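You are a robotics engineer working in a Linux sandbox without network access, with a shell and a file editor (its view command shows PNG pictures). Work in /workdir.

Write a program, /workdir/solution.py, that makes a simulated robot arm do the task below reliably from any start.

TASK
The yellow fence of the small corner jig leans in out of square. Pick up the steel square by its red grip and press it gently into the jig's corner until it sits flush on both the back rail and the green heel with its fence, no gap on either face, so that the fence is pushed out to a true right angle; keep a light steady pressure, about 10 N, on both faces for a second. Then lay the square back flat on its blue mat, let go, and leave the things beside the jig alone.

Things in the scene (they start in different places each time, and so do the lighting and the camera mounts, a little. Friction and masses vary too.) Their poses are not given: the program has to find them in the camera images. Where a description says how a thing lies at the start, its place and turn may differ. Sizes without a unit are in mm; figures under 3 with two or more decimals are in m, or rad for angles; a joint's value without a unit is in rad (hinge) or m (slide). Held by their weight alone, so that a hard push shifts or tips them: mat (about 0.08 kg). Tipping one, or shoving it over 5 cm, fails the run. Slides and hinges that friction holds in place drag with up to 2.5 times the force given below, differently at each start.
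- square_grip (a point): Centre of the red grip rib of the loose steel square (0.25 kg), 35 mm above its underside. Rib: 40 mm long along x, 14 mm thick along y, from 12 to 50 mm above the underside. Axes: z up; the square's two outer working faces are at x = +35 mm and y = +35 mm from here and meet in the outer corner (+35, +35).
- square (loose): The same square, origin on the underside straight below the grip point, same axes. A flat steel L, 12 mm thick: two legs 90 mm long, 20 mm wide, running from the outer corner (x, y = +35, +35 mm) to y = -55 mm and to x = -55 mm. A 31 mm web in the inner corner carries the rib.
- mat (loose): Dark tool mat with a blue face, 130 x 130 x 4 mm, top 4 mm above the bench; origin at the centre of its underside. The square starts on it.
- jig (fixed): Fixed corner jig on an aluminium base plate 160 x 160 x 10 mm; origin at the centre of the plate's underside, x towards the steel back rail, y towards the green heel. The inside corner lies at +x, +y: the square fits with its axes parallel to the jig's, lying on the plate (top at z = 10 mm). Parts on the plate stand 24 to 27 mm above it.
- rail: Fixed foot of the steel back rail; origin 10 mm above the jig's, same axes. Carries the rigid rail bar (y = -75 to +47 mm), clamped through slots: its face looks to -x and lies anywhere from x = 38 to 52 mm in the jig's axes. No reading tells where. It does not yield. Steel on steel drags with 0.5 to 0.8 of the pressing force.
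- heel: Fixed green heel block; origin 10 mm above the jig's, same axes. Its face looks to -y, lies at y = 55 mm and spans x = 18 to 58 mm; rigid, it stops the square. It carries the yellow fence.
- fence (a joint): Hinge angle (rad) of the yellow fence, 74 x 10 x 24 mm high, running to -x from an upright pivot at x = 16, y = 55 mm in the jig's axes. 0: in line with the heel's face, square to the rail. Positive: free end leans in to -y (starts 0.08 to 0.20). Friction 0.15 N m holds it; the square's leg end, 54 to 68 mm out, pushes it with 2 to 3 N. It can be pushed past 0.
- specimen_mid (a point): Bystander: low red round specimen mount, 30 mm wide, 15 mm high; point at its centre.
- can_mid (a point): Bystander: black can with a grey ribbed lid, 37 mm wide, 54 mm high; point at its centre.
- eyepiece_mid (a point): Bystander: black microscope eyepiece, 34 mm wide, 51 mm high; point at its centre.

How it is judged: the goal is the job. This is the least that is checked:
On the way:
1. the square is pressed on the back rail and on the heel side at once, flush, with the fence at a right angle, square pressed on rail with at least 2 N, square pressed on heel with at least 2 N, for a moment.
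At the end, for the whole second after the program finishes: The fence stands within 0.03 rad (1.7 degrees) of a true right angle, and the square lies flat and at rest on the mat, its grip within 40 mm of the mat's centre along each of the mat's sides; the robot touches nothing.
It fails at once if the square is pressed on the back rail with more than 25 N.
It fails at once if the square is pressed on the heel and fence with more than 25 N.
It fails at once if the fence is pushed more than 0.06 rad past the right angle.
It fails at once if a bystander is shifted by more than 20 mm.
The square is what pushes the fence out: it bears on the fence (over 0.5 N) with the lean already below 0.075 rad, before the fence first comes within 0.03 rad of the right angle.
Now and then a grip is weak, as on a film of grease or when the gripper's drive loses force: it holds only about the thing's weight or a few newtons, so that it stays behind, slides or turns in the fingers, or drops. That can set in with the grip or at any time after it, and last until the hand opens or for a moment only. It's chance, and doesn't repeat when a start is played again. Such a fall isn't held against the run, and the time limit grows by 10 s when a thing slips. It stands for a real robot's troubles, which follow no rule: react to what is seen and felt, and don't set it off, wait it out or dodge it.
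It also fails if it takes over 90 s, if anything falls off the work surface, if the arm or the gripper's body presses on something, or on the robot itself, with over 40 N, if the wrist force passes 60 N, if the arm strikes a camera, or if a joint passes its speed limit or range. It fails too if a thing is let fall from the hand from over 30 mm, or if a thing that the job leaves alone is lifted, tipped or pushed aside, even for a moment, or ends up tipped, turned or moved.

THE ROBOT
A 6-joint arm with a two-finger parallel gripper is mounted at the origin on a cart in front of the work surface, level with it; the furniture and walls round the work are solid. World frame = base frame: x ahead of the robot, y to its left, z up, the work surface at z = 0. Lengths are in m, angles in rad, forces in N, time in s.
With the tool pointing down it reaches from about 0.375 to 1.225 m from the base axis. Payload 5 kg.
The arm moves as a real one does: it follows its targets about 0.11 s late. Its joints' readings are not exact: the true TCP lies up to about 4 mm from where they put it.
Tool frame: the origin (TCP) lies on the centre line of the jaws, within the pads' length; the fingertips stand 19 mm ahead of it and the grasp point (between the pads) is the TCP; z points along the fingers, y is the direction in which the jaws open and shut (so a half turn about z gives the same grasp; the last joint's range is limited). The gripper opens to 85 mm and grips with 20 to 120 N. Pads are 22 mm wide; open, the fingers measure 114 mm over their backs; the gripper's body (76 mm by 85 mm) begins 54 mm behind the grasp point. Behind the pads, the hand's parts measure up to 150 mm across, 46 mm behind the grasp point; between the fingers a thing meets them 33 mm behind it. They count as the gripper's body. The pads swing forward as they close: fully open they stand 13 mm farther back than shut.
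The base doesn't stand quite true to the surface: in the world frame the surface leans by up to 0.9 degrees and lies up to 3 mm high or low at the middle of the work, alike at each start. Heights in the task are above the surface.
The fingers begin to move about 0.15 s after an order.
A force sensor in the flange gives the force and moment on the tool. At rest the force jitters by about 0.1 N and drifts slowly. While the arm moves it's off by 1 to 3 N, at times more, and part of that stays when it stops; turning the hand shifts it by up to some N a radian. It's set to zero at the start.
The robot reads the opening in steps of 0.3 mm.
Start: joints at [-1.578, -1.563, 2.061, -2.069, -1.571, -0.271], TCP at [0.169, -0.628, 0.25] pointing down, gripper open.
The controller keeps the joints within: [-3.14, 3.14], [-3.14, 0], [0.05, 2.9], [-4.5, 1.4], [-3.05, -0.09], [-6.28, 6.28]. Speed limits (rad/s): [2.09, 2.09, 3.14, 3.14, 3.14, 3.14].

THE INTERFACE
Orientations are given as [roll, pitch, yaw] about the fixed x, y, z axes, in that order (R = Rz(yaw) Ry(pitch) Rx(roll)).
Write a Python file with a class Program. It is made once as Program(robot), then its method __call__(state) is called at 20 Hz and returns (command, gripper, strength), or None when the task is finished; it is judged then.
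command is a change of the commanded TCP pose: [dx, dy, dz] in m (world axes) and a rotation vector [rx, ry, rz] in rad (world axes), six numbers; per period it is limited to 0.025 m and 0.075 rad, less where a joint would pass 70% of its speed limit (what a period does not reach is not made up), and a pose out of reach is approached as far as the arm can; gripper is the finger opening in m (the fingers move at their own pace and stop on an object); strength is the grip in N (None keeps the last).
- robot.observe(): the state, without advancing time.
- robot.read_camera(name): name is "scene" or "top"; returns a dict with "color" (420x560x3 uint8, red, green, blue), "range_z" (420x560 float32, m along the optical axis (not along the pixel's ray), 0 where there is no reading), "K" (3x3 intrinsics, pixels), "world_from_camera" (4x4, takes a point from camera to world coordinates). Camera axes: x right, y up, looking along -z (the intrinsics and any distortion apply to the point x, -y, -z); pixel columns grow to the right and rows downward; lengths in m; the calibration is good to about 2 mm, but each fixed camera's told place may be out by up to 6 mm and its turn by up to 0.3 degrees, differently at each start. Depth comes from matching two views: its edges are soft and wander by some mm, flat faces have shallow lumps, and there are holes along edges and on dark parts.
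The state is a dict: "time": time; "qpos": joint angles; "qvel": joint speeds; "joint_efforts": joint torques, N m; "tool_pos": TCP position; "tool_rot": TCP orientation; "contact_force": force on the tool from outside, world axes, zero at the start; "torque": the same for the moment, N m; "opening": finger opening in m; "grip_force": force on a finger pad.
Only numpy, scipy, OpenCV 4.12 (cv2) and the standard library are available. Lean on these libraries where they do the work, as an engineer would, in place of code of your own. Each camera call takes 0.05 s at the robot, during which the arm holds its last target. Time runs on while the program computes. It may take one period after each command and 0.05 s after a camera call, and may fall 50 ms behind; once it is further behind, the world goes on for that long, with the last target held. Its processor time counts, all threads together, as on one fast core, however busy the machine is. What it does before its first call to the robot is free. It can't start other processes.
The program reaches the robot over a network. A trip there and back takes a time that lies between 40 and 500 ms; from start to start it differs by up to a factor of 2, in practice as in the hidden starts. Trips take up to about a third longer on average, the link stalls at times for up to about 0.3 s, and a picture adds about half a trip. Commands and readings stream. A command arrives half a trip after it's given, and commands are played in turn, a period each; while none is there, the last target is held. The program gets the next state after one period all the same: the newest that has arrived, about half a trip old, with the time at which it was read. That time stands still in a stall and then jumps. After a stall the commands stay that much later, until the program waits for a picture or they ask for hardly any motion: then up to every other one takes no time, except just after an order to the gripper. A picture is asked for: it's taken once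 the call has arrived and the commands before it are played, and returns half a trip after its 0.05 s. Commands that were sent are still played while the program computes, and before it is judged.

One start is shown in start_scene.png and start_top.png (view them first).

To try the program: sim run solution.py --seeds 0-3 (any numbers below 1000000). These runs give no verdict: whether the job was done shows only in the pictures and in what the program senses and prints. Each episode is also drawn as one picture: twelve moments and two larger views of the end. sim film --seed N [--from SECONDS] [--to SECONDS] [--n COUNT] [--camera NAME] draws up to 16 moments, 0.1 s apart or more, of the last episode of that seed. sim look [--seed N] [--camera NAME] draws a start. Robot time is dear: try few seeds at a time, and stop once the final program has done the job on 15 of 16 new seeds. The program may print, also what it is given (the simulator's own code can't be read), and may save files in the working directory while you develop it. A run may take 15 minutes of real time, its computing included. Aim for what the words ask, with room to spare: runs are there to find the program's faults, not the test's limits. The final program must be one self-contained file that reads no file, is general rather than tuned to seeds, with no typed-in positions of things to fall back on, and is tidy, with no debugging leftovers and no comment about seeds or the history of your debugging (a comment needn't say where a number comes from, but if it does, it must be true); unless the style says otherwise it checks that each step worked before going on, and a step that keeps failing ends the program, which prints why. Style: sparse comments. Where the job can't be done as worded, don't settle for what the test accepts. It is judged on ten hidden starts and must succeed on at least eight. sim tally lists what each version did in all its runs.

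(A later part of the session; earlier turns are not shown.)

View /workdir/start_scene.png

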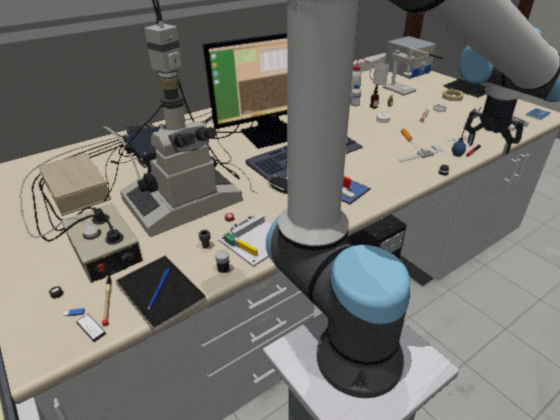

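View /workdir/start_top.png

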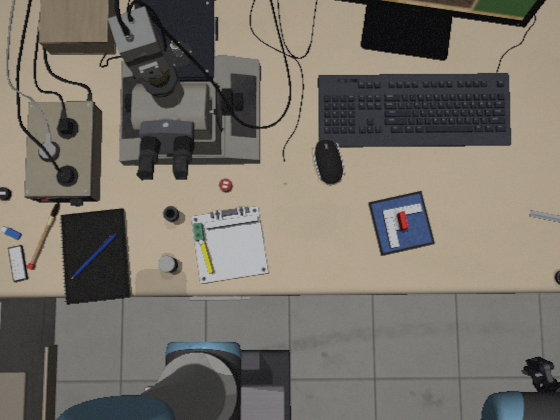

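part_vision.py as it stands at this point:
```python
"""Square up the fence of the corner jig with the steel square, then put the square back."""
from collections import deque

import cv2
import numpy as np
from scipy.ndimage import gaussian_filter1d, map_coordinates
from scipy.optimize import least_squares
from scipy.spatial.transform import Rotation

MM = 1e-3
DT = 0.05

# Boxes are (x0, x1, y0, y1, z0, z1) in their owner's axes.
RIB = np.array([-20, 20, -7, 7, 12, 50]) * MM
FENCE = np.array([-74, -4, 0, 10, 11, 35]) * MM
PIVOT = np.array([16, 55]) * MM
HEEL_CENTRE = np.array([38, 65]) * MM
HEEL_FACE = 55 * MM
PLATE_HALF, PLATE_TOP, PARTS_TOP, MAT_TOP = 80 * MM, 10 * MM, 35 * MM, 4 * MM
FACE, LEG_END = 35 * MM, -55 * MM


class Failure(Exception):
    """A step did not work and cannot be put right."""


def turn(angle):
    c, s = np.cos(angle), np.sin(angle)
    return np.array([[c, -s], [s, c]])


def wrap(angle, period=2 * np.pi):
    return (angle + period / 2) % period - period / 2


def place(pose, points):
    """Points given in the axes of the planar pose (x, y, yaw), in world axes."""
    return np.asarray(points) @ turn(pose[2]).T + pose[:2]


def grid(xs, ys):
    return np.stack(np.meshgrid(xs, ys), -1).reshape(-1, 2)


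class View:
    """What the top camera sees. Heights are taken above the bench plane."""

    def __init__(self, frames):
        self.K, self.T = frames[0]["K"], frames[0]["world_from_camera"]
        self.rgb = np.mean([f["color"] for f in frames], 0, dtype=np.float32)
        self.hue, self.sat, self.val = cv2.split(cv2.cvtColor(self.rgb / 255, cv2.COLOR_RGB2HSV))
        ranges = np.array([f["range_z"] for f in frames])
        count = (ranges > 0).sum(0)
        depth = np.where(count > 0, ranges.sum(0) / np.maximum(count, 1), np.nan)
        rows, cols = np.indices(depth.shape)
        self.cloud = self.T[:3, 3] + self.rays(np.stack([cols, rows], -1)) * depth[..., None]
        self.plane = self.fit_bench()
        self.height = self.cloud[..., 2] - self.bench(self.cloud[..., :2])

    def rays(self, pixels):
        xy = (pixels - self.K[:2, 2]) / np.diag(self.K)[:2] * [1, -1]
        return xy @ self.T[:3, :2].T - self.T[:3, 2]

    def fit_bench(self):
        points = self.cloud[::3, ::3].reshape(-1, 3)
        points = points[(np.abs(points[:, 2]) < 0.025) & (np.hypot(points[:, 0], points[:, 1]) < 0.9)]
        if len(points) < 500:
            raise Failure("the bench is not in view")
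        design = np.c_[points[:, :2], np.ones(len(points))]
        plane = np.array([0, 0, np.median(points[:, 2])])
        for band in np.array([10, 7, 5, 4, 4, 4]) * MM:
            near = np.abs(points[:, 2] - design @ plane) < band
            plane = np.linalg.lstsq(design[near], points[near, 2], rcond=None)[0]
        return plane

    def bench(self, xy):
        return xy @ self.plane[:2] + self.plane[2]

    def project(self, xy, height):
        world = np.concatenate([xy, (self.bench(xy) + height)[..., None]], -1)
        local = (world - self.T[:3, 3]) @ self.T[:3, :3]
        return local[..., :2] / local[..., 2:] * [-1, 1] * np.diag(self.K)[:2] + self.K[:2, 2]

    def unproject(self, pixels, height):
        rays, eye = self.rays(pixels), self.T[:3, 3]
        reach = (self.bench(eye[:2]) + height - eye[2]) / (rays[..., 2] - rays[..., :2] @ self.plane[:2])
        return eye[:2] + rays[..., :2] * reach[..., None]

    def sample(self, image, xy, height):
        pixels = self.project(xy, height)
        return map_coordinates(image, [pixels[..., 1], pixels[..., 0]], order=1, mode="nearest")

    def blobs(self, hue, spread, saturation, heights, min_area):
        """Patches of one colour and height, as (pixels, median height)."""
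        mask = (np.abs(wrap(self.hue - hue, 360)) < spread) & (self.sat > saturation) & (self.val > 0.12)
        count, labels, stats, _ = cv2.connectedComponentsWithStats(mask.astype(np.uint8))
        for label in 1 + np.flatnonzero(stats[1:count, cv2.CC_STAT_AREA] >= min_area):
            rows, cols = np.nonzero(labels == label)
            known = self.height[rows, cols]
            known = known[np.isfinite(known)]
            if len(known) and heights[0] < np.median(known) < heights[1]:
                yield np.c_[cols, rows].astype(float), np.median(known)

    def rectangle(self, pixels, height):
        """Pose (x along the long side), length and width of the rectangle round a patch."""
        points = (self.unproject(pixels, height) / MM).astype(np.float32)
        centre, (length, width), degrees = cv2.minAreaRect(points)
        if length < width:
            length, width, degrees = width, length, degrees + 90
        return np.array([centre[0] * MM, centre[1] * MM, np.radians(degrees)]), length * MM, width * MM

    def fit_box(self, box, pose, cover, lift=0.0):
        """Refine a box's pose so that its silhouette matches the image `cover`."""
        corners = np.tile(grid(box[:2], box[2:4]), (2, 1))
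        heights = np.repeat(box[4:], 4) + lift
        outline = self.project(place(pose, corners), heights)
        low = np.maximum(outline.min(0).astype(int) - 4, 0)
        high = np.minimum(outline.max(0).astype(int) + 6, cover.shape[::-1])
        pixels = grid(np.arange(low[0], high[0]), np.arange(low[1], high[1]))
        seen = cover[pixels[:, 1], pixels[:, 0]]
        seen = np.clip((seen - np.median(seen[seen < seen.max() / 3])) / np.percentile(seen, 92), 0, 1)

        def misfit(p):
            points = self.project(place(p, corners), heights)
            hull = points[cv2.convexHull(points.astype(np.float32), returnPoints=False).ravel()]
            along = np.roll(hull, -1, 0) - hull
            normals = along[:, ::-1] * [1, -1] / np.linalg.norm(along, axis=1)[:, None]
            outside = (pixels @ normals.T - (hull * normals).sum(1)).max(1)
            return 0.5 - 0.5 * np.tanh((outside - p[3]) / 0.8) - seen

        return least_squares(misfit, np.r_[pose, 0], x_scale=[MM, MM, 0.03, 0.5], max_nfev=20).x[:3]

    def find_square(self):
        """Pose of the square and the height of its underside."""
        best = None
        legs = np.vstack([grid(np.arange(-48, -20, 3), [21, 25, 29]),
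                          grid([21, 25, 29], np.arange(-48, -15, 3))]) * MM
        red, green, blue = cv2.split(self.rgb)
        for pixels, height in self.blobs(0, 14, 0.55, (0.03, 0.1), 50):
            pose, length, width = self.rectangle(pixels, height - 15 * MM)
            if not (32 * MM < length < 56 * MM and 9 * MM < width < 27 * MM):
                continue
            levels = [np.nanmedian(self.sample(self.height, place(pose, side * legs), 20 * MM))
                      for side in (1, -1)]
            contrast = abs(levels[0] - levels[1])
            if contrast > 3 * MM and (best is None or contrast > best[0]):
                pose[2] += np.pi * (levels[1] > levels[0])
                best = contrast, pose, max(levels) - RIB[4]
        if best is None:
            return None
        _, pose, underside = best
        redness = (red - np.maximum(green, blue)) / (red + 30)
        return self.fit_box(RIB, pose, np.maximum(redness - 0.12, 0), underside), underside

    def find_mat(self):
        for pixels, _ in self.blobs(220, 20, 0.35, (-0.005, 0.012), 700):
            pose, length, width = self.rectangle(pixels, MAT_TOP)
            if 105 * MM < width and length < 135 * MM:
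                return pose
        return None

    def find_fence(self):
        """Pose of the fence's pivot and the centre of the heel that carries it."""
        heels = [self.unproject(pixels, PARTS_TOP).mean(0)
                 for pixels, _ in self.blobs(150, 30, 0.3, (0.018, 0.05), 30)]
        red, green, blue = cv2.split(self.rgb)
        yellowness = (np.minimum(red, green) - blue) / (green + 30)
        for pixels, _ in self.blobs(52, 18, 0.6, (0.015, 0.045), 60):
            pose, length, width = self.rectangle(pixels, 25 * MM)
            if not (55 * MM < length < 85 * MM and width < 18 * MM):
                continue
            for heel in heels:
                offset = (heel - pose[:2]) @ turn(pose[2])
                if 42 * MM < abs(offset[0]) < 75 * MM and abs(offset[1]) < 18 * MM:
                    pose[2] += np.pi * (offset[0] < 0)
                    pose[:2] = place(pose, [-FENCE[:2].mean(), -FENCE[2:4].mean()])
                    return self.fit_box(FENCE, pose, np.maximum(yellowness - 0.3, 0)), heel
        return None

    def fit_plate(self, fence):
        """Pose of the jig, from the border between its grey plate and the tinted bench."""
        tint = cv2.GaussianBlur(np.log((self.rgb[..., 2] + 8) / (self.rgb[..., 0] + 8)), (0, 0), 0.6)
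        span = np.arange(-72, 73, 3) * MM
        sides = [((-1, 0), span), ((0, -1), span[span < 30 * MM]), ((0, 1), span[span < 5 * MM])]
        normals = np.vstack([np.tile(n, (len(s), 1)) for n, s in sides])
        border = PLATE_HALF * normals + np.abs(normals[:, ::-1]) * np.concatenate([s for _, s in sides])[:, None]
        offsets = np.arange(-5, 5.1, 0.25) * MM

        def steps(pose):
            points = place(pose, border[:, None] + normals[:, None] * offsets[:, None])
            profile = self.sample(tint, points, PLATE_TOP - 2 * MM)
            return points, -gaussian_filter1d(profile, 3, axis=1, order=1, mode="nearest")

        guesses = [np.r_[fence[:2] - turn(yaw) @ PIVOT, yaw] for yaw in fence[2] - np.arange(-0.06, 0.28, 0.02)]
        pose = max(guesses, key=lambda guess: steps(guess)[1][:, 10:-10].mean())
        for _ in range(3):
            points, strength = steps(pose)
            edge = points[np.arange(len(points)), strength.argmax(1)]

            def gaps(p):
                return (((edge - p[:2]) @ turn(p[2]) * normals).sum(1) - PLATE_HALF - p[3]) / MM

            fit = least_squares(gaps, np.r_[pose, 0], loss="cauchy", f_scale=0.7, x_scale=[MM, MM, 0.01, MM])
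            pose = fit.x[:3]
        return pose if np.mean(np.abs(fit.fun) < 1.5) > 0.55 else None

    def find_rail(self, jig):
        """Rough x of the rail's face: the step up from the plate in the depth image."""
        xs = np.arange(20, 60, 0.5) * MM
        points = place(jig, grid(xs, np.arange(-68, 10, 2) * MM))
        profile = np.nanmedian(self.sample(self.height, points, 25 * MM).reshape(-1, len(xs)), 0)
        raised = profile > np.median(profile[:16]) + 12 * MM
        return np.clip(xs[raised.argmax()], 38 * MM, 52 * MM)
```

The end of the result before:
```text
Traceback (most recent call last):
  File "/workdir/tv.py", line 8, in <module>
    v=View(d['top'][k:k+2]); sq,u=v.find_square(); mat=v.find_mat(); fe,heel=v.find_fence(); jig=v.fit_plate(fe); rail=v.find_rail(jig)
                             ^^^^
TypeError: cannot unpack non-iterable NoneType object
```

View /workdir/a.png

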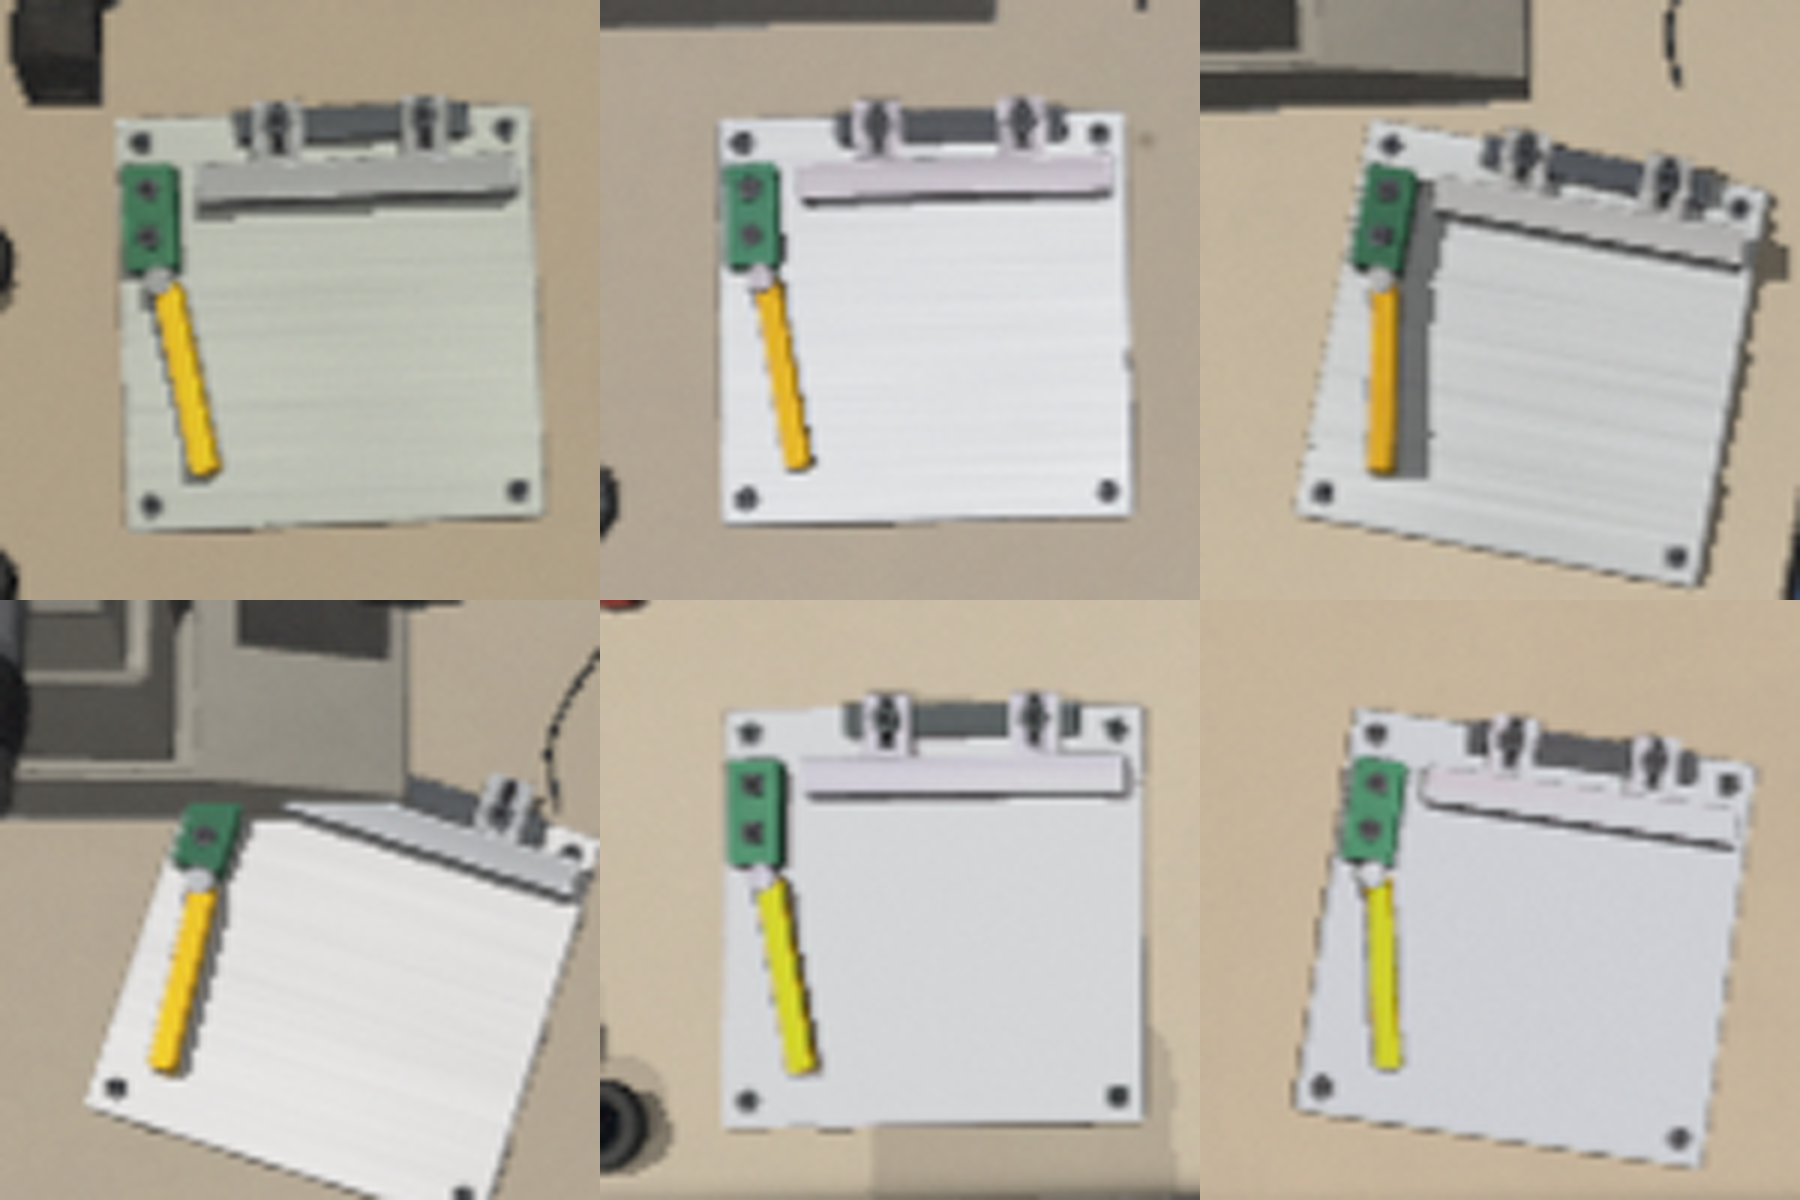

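```bash
cd /workdir; cat > t.py <<'E'
from part_vision import *
import pickle
for n in range(6):
  d=pickle.load(open(f'data/g{n}.pkl','rb'));v=View(d['top'][:2]);print(v.plane)
  for px,h in v.blobs(0,14,.55,(-1,1),20):
    print(len(px),h,v.rectangle(px,h-.015), np.median(v.rgb[px[:,1].astype(int),px[:,0].astype(int)],0))
E
python3 t.py
```

```text
[ 0.00229728 -0.00214726 -0.00342795]
42 0.013836318713008337 (array([0.607815  , 0.17014844, 1.9410631 ]), 0.0270670166015625, 0.014940827369689942) [123.25  56.25  47.75]
110 0.04843554390848068 (array([ 0.49867041, -0.20101666,  0.17338995]), 0.040942150115966795, 0.01375622844696045) [203.    47.    40.25]
32 0.012807461943125747 (array([0.42519049, 0.43961362, 1.55176325]), 0.013824173927307129, 0.01147122859954834) [160.5  52.5  45.5]
[ 0.00322549 -0.00994976  0.00205168]
103 0.04808726535459766 (array([ 0.48563849, -0.25374126,  2.95726489]), 0.03960184478759766, 0.013487399101257324) [202.   55.5  51.5]
26 0.010670245907904134 (array([0.42799786, 0.42777704, 1.55808066]), 0.014114790916442872, 0.009366065979003907) [171.  56.  51.]
26 0.011475696321346786 (array([0.41320737, 0.13938258, 2.58336872]), 0.02426779556274414, 0.010757087707519531) [139.   65.   58.5]
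[ 7.05171344e-03 -4.12278081e-03  8.69174904e-05]
44 0.013925192337318426 (array([0.57774323, 0.11689632, 1.56238274]), 0.023747949600219725, 0.021517377853393554) [130.75  59.75  51.75]
109 0.044109427239493224 (array([ 0.49372528, -0.26338898,  1.21401583]), 0.03927034759521485, 0.015415647506713868) [181.   42.   38.5]
30 0.006200720358274412 (array([0.43484473, 0.43727563, 1.54133591]), 0.016548322677612304, 0.009422626495361328) [165.5  57.5  50.5]
[ 0.00313684 -0.00554738  0.0032493 ]
111 0.046271002823673274 (array([ 0.49808945, -0.25167415,  3.03520097]), 0.03981840896606446, 0.01413650894165039) [200.   48.5  44.5]
29 0.00784494271478869 (array([0.43460934, 0.43319077, 1.14869541]), 0.012602352142333984, 0.01106640625) [163.   55.5  50. ]
32 0.009364189254851791 (array([0.43065472, 0.08817181, 2.24036456]), 0.026857139587402344, 0.016910385131835938) [137.25  64.    56.75]
22 0.012100892179013324 (array([0.41968161, 0.07910198, 2.16604612]), 0.01700982093811035, 0.007697535514831543) [139.5  66.5  58.5]
[ 0.00116601 -0.00514127 -0.00629909]
63 0.011842840433670052 (array([0.59891809, 0.12964661, 0.77109393]), 0.026873790740966796, 0.024664030075073243) [144.  66.  58.]
96 0.04696203155106765 (array([ 0.53888403, -0.23352133,  2.72525456]), 0.041268127441406253, 0.01218958568572998) [210.5  57.   52. ]
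29 0.010658939541699192 (array([0.42546838, 0.43535547, 1.11574086]), 0.012540050506591797, 0.010969982147216797) [185.  60.  53.]
[ 0.0021158  -0.00572489 -0.00223695]
122 0.04550619067139303 (array([ 0.44497256, -0.40414761,  2.77999823]), 0.04120147323608399, 0.01663445281982422) [196.5  53.5  47.5]
28 0.01078253471588463 (array([0.42974881, 0.43183182, 1.12934622]), 0.012853497505187989, 0.011247174263000488) [177.75  56.    48.5 ]
66 0.01001233439613462 (array([0.39650504, 0.13915279, 1.55106537]), 0.026087791442871093, 0.023367900848388672) [146.25  65.    56.  ]
```

```bash
cd /workdir; cat > t.py <<'E'
from part_vision import *
import pickle
legs = np.vstack([grid(np.arange(-48, -20, 3), [21, 25, 29]),grid([21, 25, 29], np.arange(-48, -15, 3))]) * MM
for n in range(6):
  d=pickle.load(open(f'data/g{n}.pkl','rb'));v=View(d['top'][:2])
  for px,h in v.blobs(0,14,.55,(.03,1),50):
    p=v.rectangle(px,h-.015)[0]
    print(px.mean(0),v.project(p[:2],.03),[np.nanpercentile(v.sample(v.height,place(p,s*legs),.02),[10,30,50,70,90]).round(4) for s in (1,-1)])
E
python3 t.py
```

```text
[305.78181818 220.19090909] [305.63251906 220.19092973] [array([0.0122, 0.014 , 0.0152, 0.0171, 0.0193]), array([0.0036, 0.0079, 0.0134, 0.0153, 0.0187])]
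[330.5631068  231.36893204] [330.49539327 231.45000445] [array([0.0047, 0.0069, 0.013 , 0.0146, 0.0161]), array([0.0135, 0.0142, 0.0149, 0.0158, 0.0167])]
[334.88990826 228.51376147] [334.78745408 228.68771588] [array([0.0114, 0.0128, 0.0141, 0.015 , 0.0171]), array([0.0033, 0.0055, 0.0113, 0.0135, 0.0165])]
[335.90990991 235.53153153] [335.84671291 235.52833322] [array([0.0031, 0.0088, 0.0133, 0.0159, 0.0182]), array([0.0129, 0.0145, 0.0155, 0.0167, 0.018 ])]
[317.59375 218.5    ] [317.68244498 218.48992239] [array([0.0018, 0.003 , 0.0071, 0.0123, 0.0151]), array([0.0109, 0.0129, 0.0135, 0.0144, 0.0155])]
[394.79508197 251.6147541 ] [394.90282178 251.68694735] [array([0.0022, 0.0057, 0.0103, 0.0141, 0.0155]), array([0.0109, 0.0121, 0.014 , 0.0151, 0.0163])]
```

```bash
cd /workdir; python3 - <<'E'
s=open('part_vision.py').read()
a=s.index("        legs = np.vstack");b=s.index("        red, green, blue = cv2.split(self.rgb)\n        for pixels, height")
s=s[:a]+"""        across, tip = np.arange(20, 31, 2), np.arange(-51, -42, 2)
        legs = np.vstack([grid(across, across), grid(tip, across), grid(across, tip)]) * MM
"""+s[b:]
open('part_vision.py','w').write(s)
E
python3 tv.py
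```

View /workdir/a.png

```text
data/g0.pkl 0.16 [ 0.4986 -0.2011  0.1628] 0.0029 [ 0.4941 -0.2106  1.7947] [ 0.5364 -0.0203  0.0263] lean 0.169 rail 0.0435 [0.0148 0.0551] [0.0365 0.0631] [ 0.0023 -0.0021 -0.0034]
data/g0.pkl 0.14 [ 0.4985 -0.201   0.1619] 0.0039 [ 0.4941 -0.2107  1.7955] [ 0.5364 -0.0203  0.026 ] lean 0.169 rail 0.0435 [0.0147 0.0551] [0.0364 0.0631] [ 0.003  -0.002  -0.0038]
data/g1.pkl 0.14 [ 0.4856 -0.2534  6.1145] 0.0034 [ 0.4834 -0.2619  1.6117] [ 0.5489 -0.0841  0.0136] lean 0.152 rail 0.0410 [0.0144 0.0545] [0.0371 0.0625] [ 0.0032 -0.0099  0.0021]
data/g1.pkl 0.15 [ 0.4856 -0.2534  6.1153] 0.0033 [ 0.4834 -0.2619  1.6106] [ 0.5489 -0.0841  0.0134] lean 0.151 rail 0.0410 [0.0145 0.0545] [0.0372 0.0625] [ 0.0032 -0.0096  0.0021]
data/g2.pkl 0.13 [ 0.494  -0.2628  1.2319] 0.0018 [ 0.5038 -0.272   1.3665] [ 0.5713 -0.104   6.0728] lean 0.161 rail 0.0435 [0.0143 0.0548] [0.0366 0.0636] [ 0.0071 -0.0041  0.0001]
data/g2.pkl 0.13 [ 0.494  -0.2627  1.2307] 0.0024 [ 0.5036 -0.272   1.3664] [ 0.5713 -0.1041  6.0732] lean 0.160 rail 0.0435 [0.0142 0.0548] [0.0366 0.0636] [ 0.0067 -0.0034  0.0005]
data/g3.pkl 0.13 [ 0.4979 -0.2512  6.1761] 0.0047 [ 0.4773 -0.2645  1.3295] [ 0.609  -0.0836  5.9808] lean 0.085 rail 0.0480 [0.0149 0.055 ] [0.0308 0.0632] [ 0.0031 -0.0055  0.0032]
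data/g3.pkl 0.14 [ 0.4981 -0.2513  6.1776] 0.0034 [ 0.4775 -0.2644  1.3256] [ 0.609  -0.0836  5.9823] lean 0.083 rail 0.0485 [0.0151 0.0549] [0.0308 0.0629] [ 0.0025 -0.0053  0.0037]
data/g4.pkl 0.13 [ 0.5391 -0.2331  5.8826] 0.0008 [ 0.5249 -0.2377  1.3549] [ 0.4614  0.0078 -0.0165] lean 0.176 rail 0.0430 [0.0139 0.0551] [0.0365 0.0621] [ 0.0012 -0.0051 -0.0063]
data/g4.pkl 0.13 [ 0.5389 -0.233   5.8828] 0.0014 [ 0.5248 -0.2376  1.3572] [ 0.4614  0.0078 -0.0166] lean 0.176 rail 0.0425 [0.0139 0.0551] [0.0365 0.062 ] [ 0.0011 -0.005  -0.0062]
data/g5.pkl 0.13 [ 0.4449 -0.4035  5.8987] 0.0025 [ 0.4428 -0.4103  1.4606] [ 0.4643 -0.1333 -0.1632] lean 0.199 rail 0.0415 [0.0142 0.0549] [0.0368 0.0642] [ 0.0021 -0.0057 -0.0022]
data/g5.pkl 0.13 [ 0.4449 -0.4035  5.905 ] 0.0024 [ 0.4429 -0.4103  1.4606] [ 0.4643 -0.1332 -0.1631] lean 0.199 rail 0.0400 [0.0142 0.0549] [0.0368 0.0643] [ 0.0027 -0.0057 -0.0026]
```

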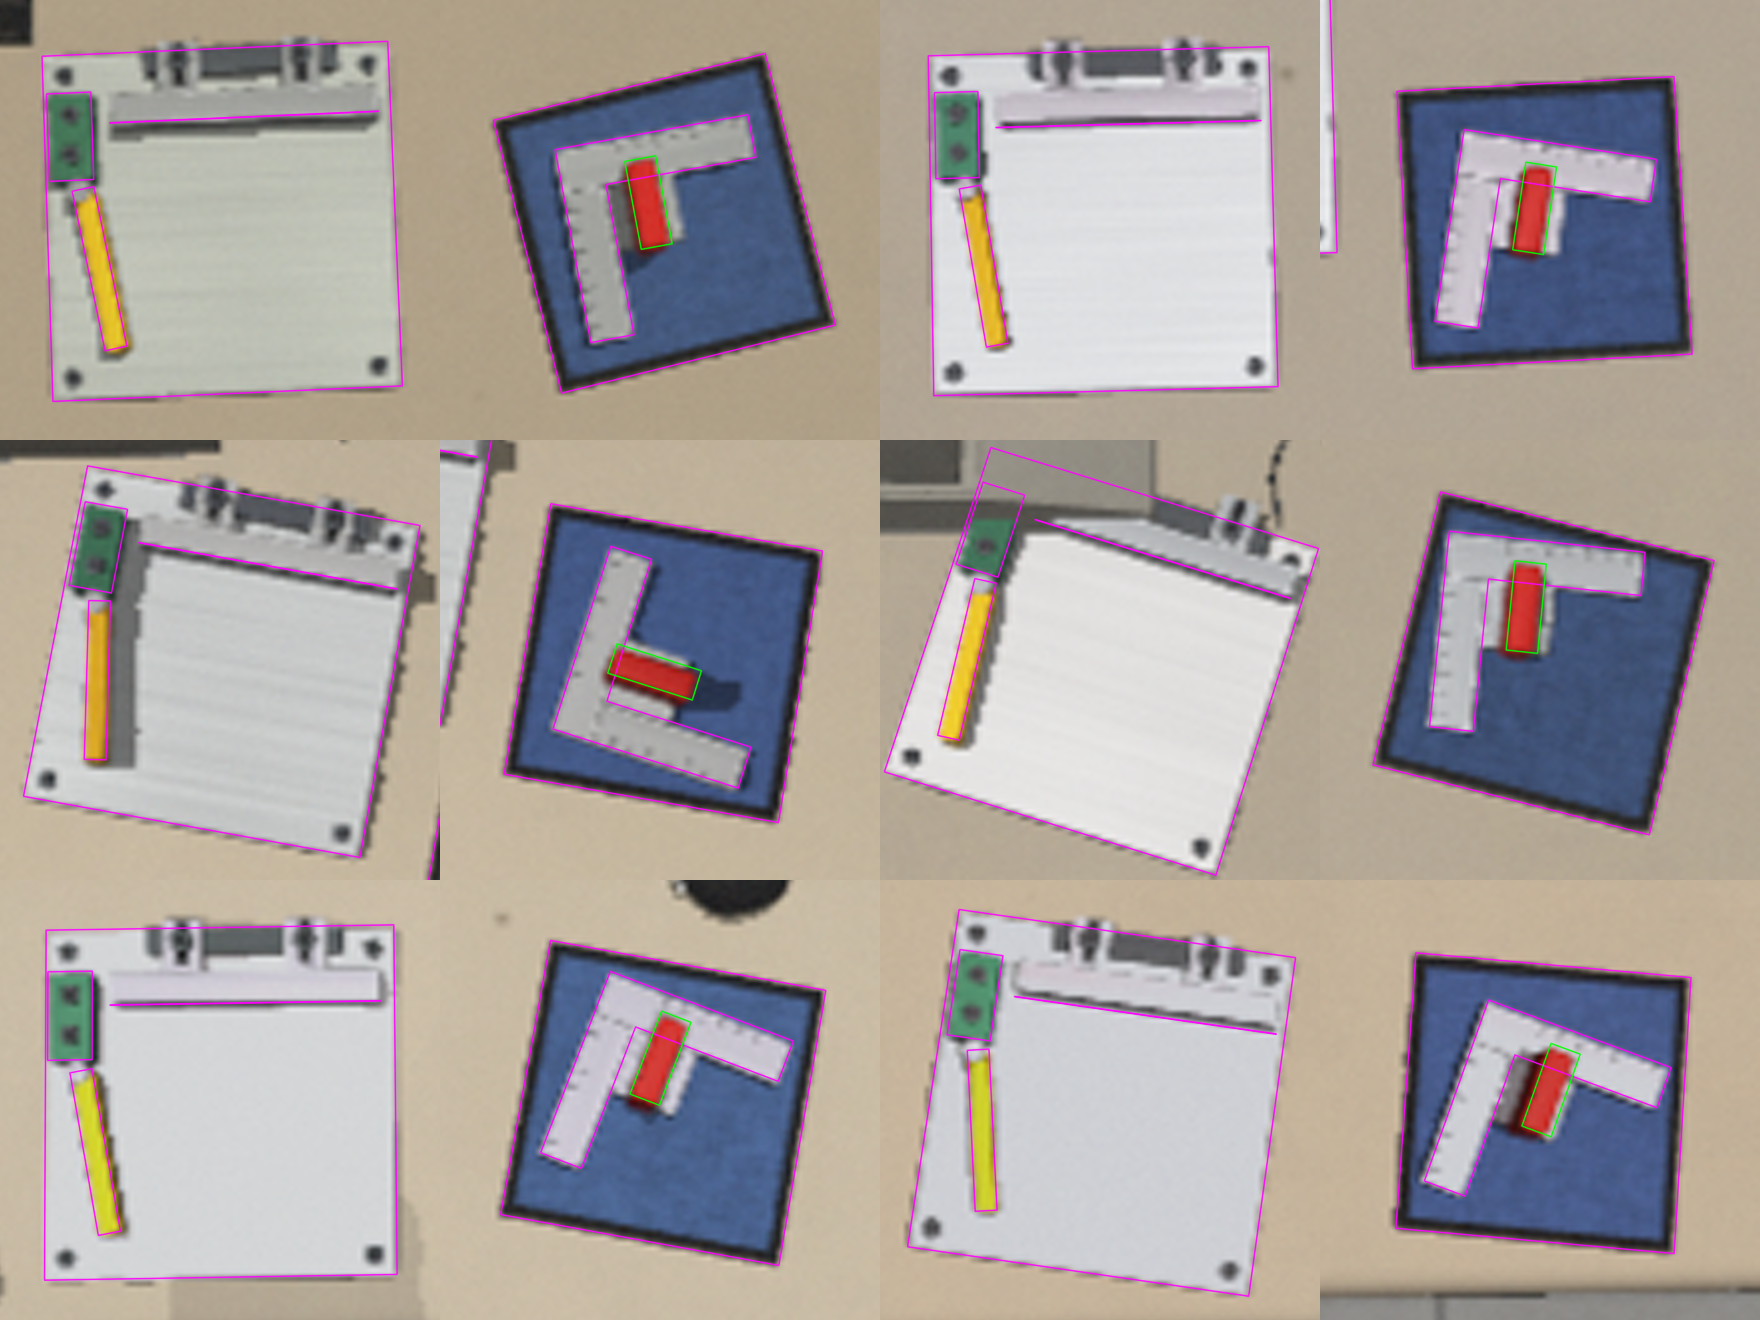

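```bash
cd /workdir; cat > part_exp.py <<'E'

import pickle
class Program:
    def __init__(s, robot):
        s.robot=robot; s.g=s.run(); s.log=[]; s.tag=''; s.open=.085; s.strength=80; s.pics=[]
    def __call__(s, st):
        s.st=st
        if not s.log:
            s.p=st['tool_pos'].copy(); s.R=Rotation.from_euler('xyz',st['tool_rot']); s.yaw=st['tool_rot'][2]; s.tilt=Rotation.identity()
        try: p,yaw=next(s.g)
        except StopIteration:
            pickle.dump((s.log,s.jig,s.pics),open('data/e%d.pkl'%int(s.jig[0]*1e4),'wb')); return None
        R=s.tilt*Rotation.from_euler('xyz',[np.pi,0,yaw])
        c=np.r_[p-s.p,(R*s.R.inv()).as_rotvec()]
        s.p,s.R,s.yaw=p.copy(),R,yaw
        s.log.append(dict(st,tag=s.tag,p=s.p,yaw=yaw))
        return c,s.open,s.strength
    def wait(s,t):
        for _ in range(round(t/DT)): yield s.p,s.yaw
    def move(s,p,yaw=None,v=.25):
        p0,y0=s.p.copy(),s.yaw
        yaw=y0 if yaw is None else yaw
        d=np.linalg.norm(p-p0)
        n=int(max(1.5*d/v,1.5*abs(yaw-y0)/1.2,np.sqrt(6*d/1.0),.2)/DT)+1
        for i in range(1,n+1):
            u=i/n;u=u*u*(3-2*u)
            yield p0+(p-p0)*u,y0+(yaw-y0)*u
    def pic(s):
        s.pics.append((s.tag,s.robot.read_camera('top'),s.robot.read_camera('scene'),s.robot.observe()))
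    def probe(s,d,v,lim,dist):
        yield from s.wait(.8)
        f0=s.st['contact_force'].copy()
        for i in range(int(dist/v/DT)):
            if -(s.st['contact_force']-f0)@d>lim: break
            yield s.p+d*v*DT,s.yaw
        yield from s.wait(1.2)
    def run(s):
        v=View([s.robot.read_camera('top') for _ in range(2)])
        sq,u=v.find_square(); mat=v.find_mat(); fe,heel=v.find_fence(); jig=s.jig=v.fit_plate(fe); rail=v.find_rail(jig)
        print(sq,jig,rail,wrap(fe[2]-jig[2]),v.plane)
        s.tilt=Rotation.from_rotvec([v.plane[1],-v.plane[0],0])
        P=lambda xy,h:np.r_[xy,v.bench(xy)+h]
        yaw=s.yaw+wrap(sq[2]-s.yaw,np.pi); off=yaw-sq[2]
        s.open=.05; s.tag='go'
        yield from s.move(P(sq[:2],.11),yaw)
        yield from s.wait(.5); s.pic()
        s.tag='down'
        yield from s.move(P(sq[:2],.043),v=.08)
        yield from s.wait(.6)
        s.tag='close'; s.open=0
        yield from s.wait(1.5)
        s.tag='lift'
        yield from s.move(P(sq[:2],.095),v=.1)
        yield from s.wait(.6); s.pic()
        s.tag='carry'
        xy=place(jig,[rail-.035-.014,.02-.015-.012]); yaw=s.yaw+wrap(jig[2]+off-s.yaw)
        yield from s.move(P(xy,.095),yaw,v=.15)
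        yield from s.move(P(xy,.053),v=.05)
        yield from s.wait(.6); s.pic()
        A=s.tilt.apply(np.eye(3)) .T@Rotation.from_euler('z',jig[2]).as_matrix()
        X,Y,Z=A.T
        s.tag='z'
        yield from s.probe(-Z,.002,3,.01)
        s.tag='zup'
        yield from s.move(s.p+Z*.002)
        s.tag='x'
        yield from s.probe(X,.002,3,.03)
        s.tag='xs'
        for i in range(8):
            if -s.st['contact_force']@X>10: break
            yield from s.move(s.p+X*.0003); yield from s.wait(.6)
        s.tag='yaw'
        for d in (.005,-.005,-.005,.005):
            yield from s.move(s.p,s.yaw+d); yield from s.wait(.7)
        s.tag='xb'
        while -s.st['contact_force']@X>3:
            yield from s.move(s.p-X*.0004); yield from s.wait(.5)
        yield from s.move(s.p-X*.001)
        s.tag='y'
        yield from s.probe(Y,.002,9,.045)
        s.pic()
        s.tag='back'
        yield from s.move(s.p-X*.005-Y*.005)
        yield from s.wait(1)
        yield from s.move(s.p+Z*.05)
        yield from s.move(P(mat[:2],.095))
        yield from s.wait(.6); s.pic()
E
cat part_vision.py part_exp.py > exp.py; sim run exp.py --seeds 2; ls pics data
```

```text
seed 2: stopped at 90.00 s: out of time (90.0 s)
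  peaks (forces smoothed over 0.04 s; joint_speed as a share of its limit): {'wrist_N': 10.26, 'joint_speed': 0.45}
  printed:
    [ 0.49404185 -0.26278114  1.23186608] [ 0.57126448 -0.10402203  6.07283902] 0.043500000000000004 0.1608375095686192 [ 7.05171344e-03 -4.12278081e-03  8.69174904e-05]
seed 2 drawn, picture: /workdir/pics/film_7_2.png
1 run
data:
g0.pkl
g1.pkl
g2.pkl
g3.pkl
g4.pkl
g5.pkl

pics:
film_7_2.png
```

View /workdir/pics/film_7_2.png

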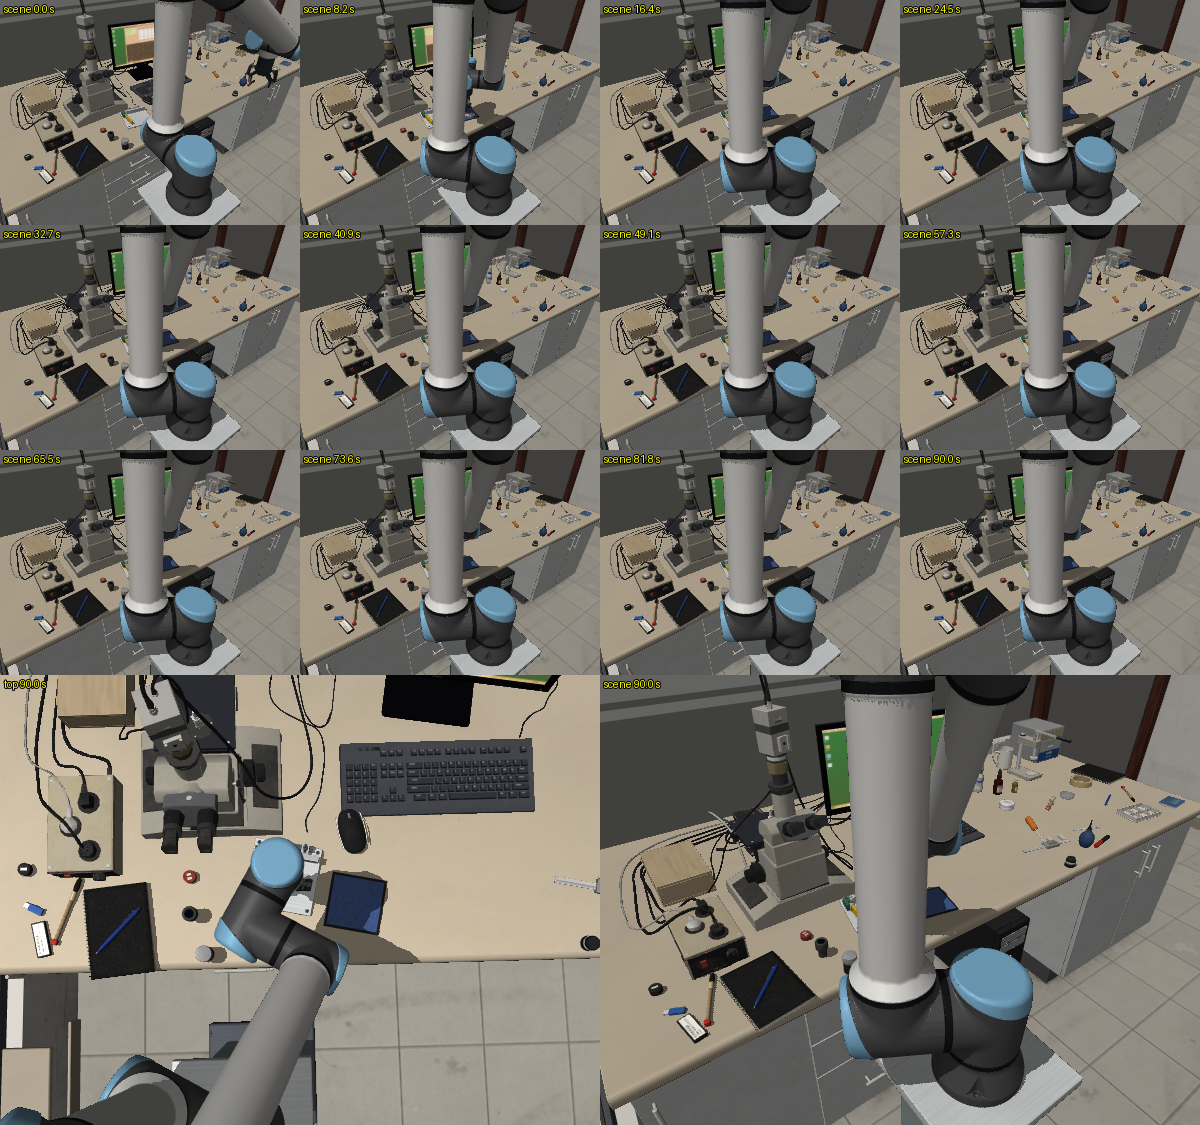

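```bash
cd /workdir; python3 - <<'E'
s=open('part_exp.py').read()
s=s.replace("try: p,yaw=next(s.g)","try:\n            if st['time']>80: raise StopIteration\n            p,yaw=next(s.g)")
s=s.replace("        s.tag='x'\n","        s.tag='x'; yield from s.wait(.8); f0=s.st['contact_force'].copy()\n")
s=s.replace("if -s.st['contact_force']@X>10","if -(s.st['contact_force']-f0)@X>10").replace("        while -s.st['contact_force']@X>3:\n","        for i in range(8):\n            if -(s.st['contact_force']-f0)@X<3: break\n")
open('part_exp.py','w').write(s)
E
cat part_vision.py part_exp.py > exp.py; sim run exp.py --seeds 2
cat > pl.py <<'E'
import numpy as np,pickle,sys,cv2
from scipy.spatial.transform import Rotation
def plot(log,jig,out,t0=0,t1=999):
    log=[l for l in log if t0<=l['time']<=t1]
    A=Rotation.from_euler('z',jig[2]).as_matrix()
    t=np.array([l['time'] for l in log]); G=lambda k:np.array([l[k] for l in log])
    o=np.r_[jig[:2],0]
    P=(G('tool_pos')-o)@A*1e3;C=(G('p')-o)@A*1e3
    F=G('contact_force')@A;M=G('torque')@A
    panels=[('F',F,None),('M',M,None),('pos',np.c_[np.clip(P[:,0],-25,30),np.clip(P[:,1],-25,30),np.clip(P[:,2]-50,-25,30)],None),('cmd-pos',np.clip(C-P,-3,3),None),('grip/10,open',np.c_[G('grip_force')/10,np.clip(G('opening')*1e3,0,20),np.clip(np.r_[0,np.diff(t)]*20,0,10)],None)]
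    W,H=1800,250;im=np.full((H*len(panels),W,3),255,np.uint8);X=lambda a:60+(a-t[0])/(t[-1]-t[0])*(W-70)
    for i,(n,D,_) in enumerate(panels):
        lo,hi=D.min(),D.max()+1e-6;Y=lambda a:i*H+H-12-(a-lo)/(hi-lo)*(H-30)
        st=10**np.floor(np.log10((hi-lo)/2.5));st*=1 if (hi-lo)/st<10 else 2
        for g in np.arange(np.ceil(lo/st)*st,hi,st):
            cv2.line(im,(60,int(Y(g))),(W,int(Y(g))),(225,)*3);cv2.putText(im,'%.3g'%round(g,6),(2,int(Y(g))+4),0,.4,(0,0,0))
        for k,c in enumerate([(0,0,255),(0,150,0),(255,0,0)]):
            cv2.polylines(im,[np.c_[X(t),Y(D[:,k])].astype(np.int32)],False,c,1,cv2.LINE_AA)
        cv2.putText(im,n,(70,i*H+30),0,.6,(0,0,0))
    k=0
    for j,l in enumerate(log):
        if j==0 or l['tag']!=log[j-1]['tag']:
            k+=1;x=int(X(l['time']));cv2.line(im,(x,0),(x,im.shape[0]),(170,)*3);cv2.putText(im,'%s %.1f'%(l['tag'],l['time']),(x,12+12*(k%3)),0,.4,(0,0,0))
    cv2.imwrite(out,im)
if __name__=='__main__':
    d=pickle.load(open(sys.argv[1],'rb'));plot(d[0],d[1],'a.png',*map(float,sys.argv[2:]))
E
python3 pl.py data/e5712.pkl
```

View /workdir/a.png

```text
seed 2: ran (56.6 s)
  peaks (forces smoothed over 0.04 s; joint_speed as a share of its limit): {'wrist_N': 14.94, 'joint_speed': 0.45}
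  printed:
    [ 0.49404185 -0.26278114  1.23186608] [ 0.57126448 -0.10402203  6.07283902] 0.043500000000000004 0.1608375095686192 [ 7.05171344e-03 -4.12278081e-03  8.69174904e-05]
seed 2 drawn, picture: /workdir/pics/film_8_2.png
1 run
```

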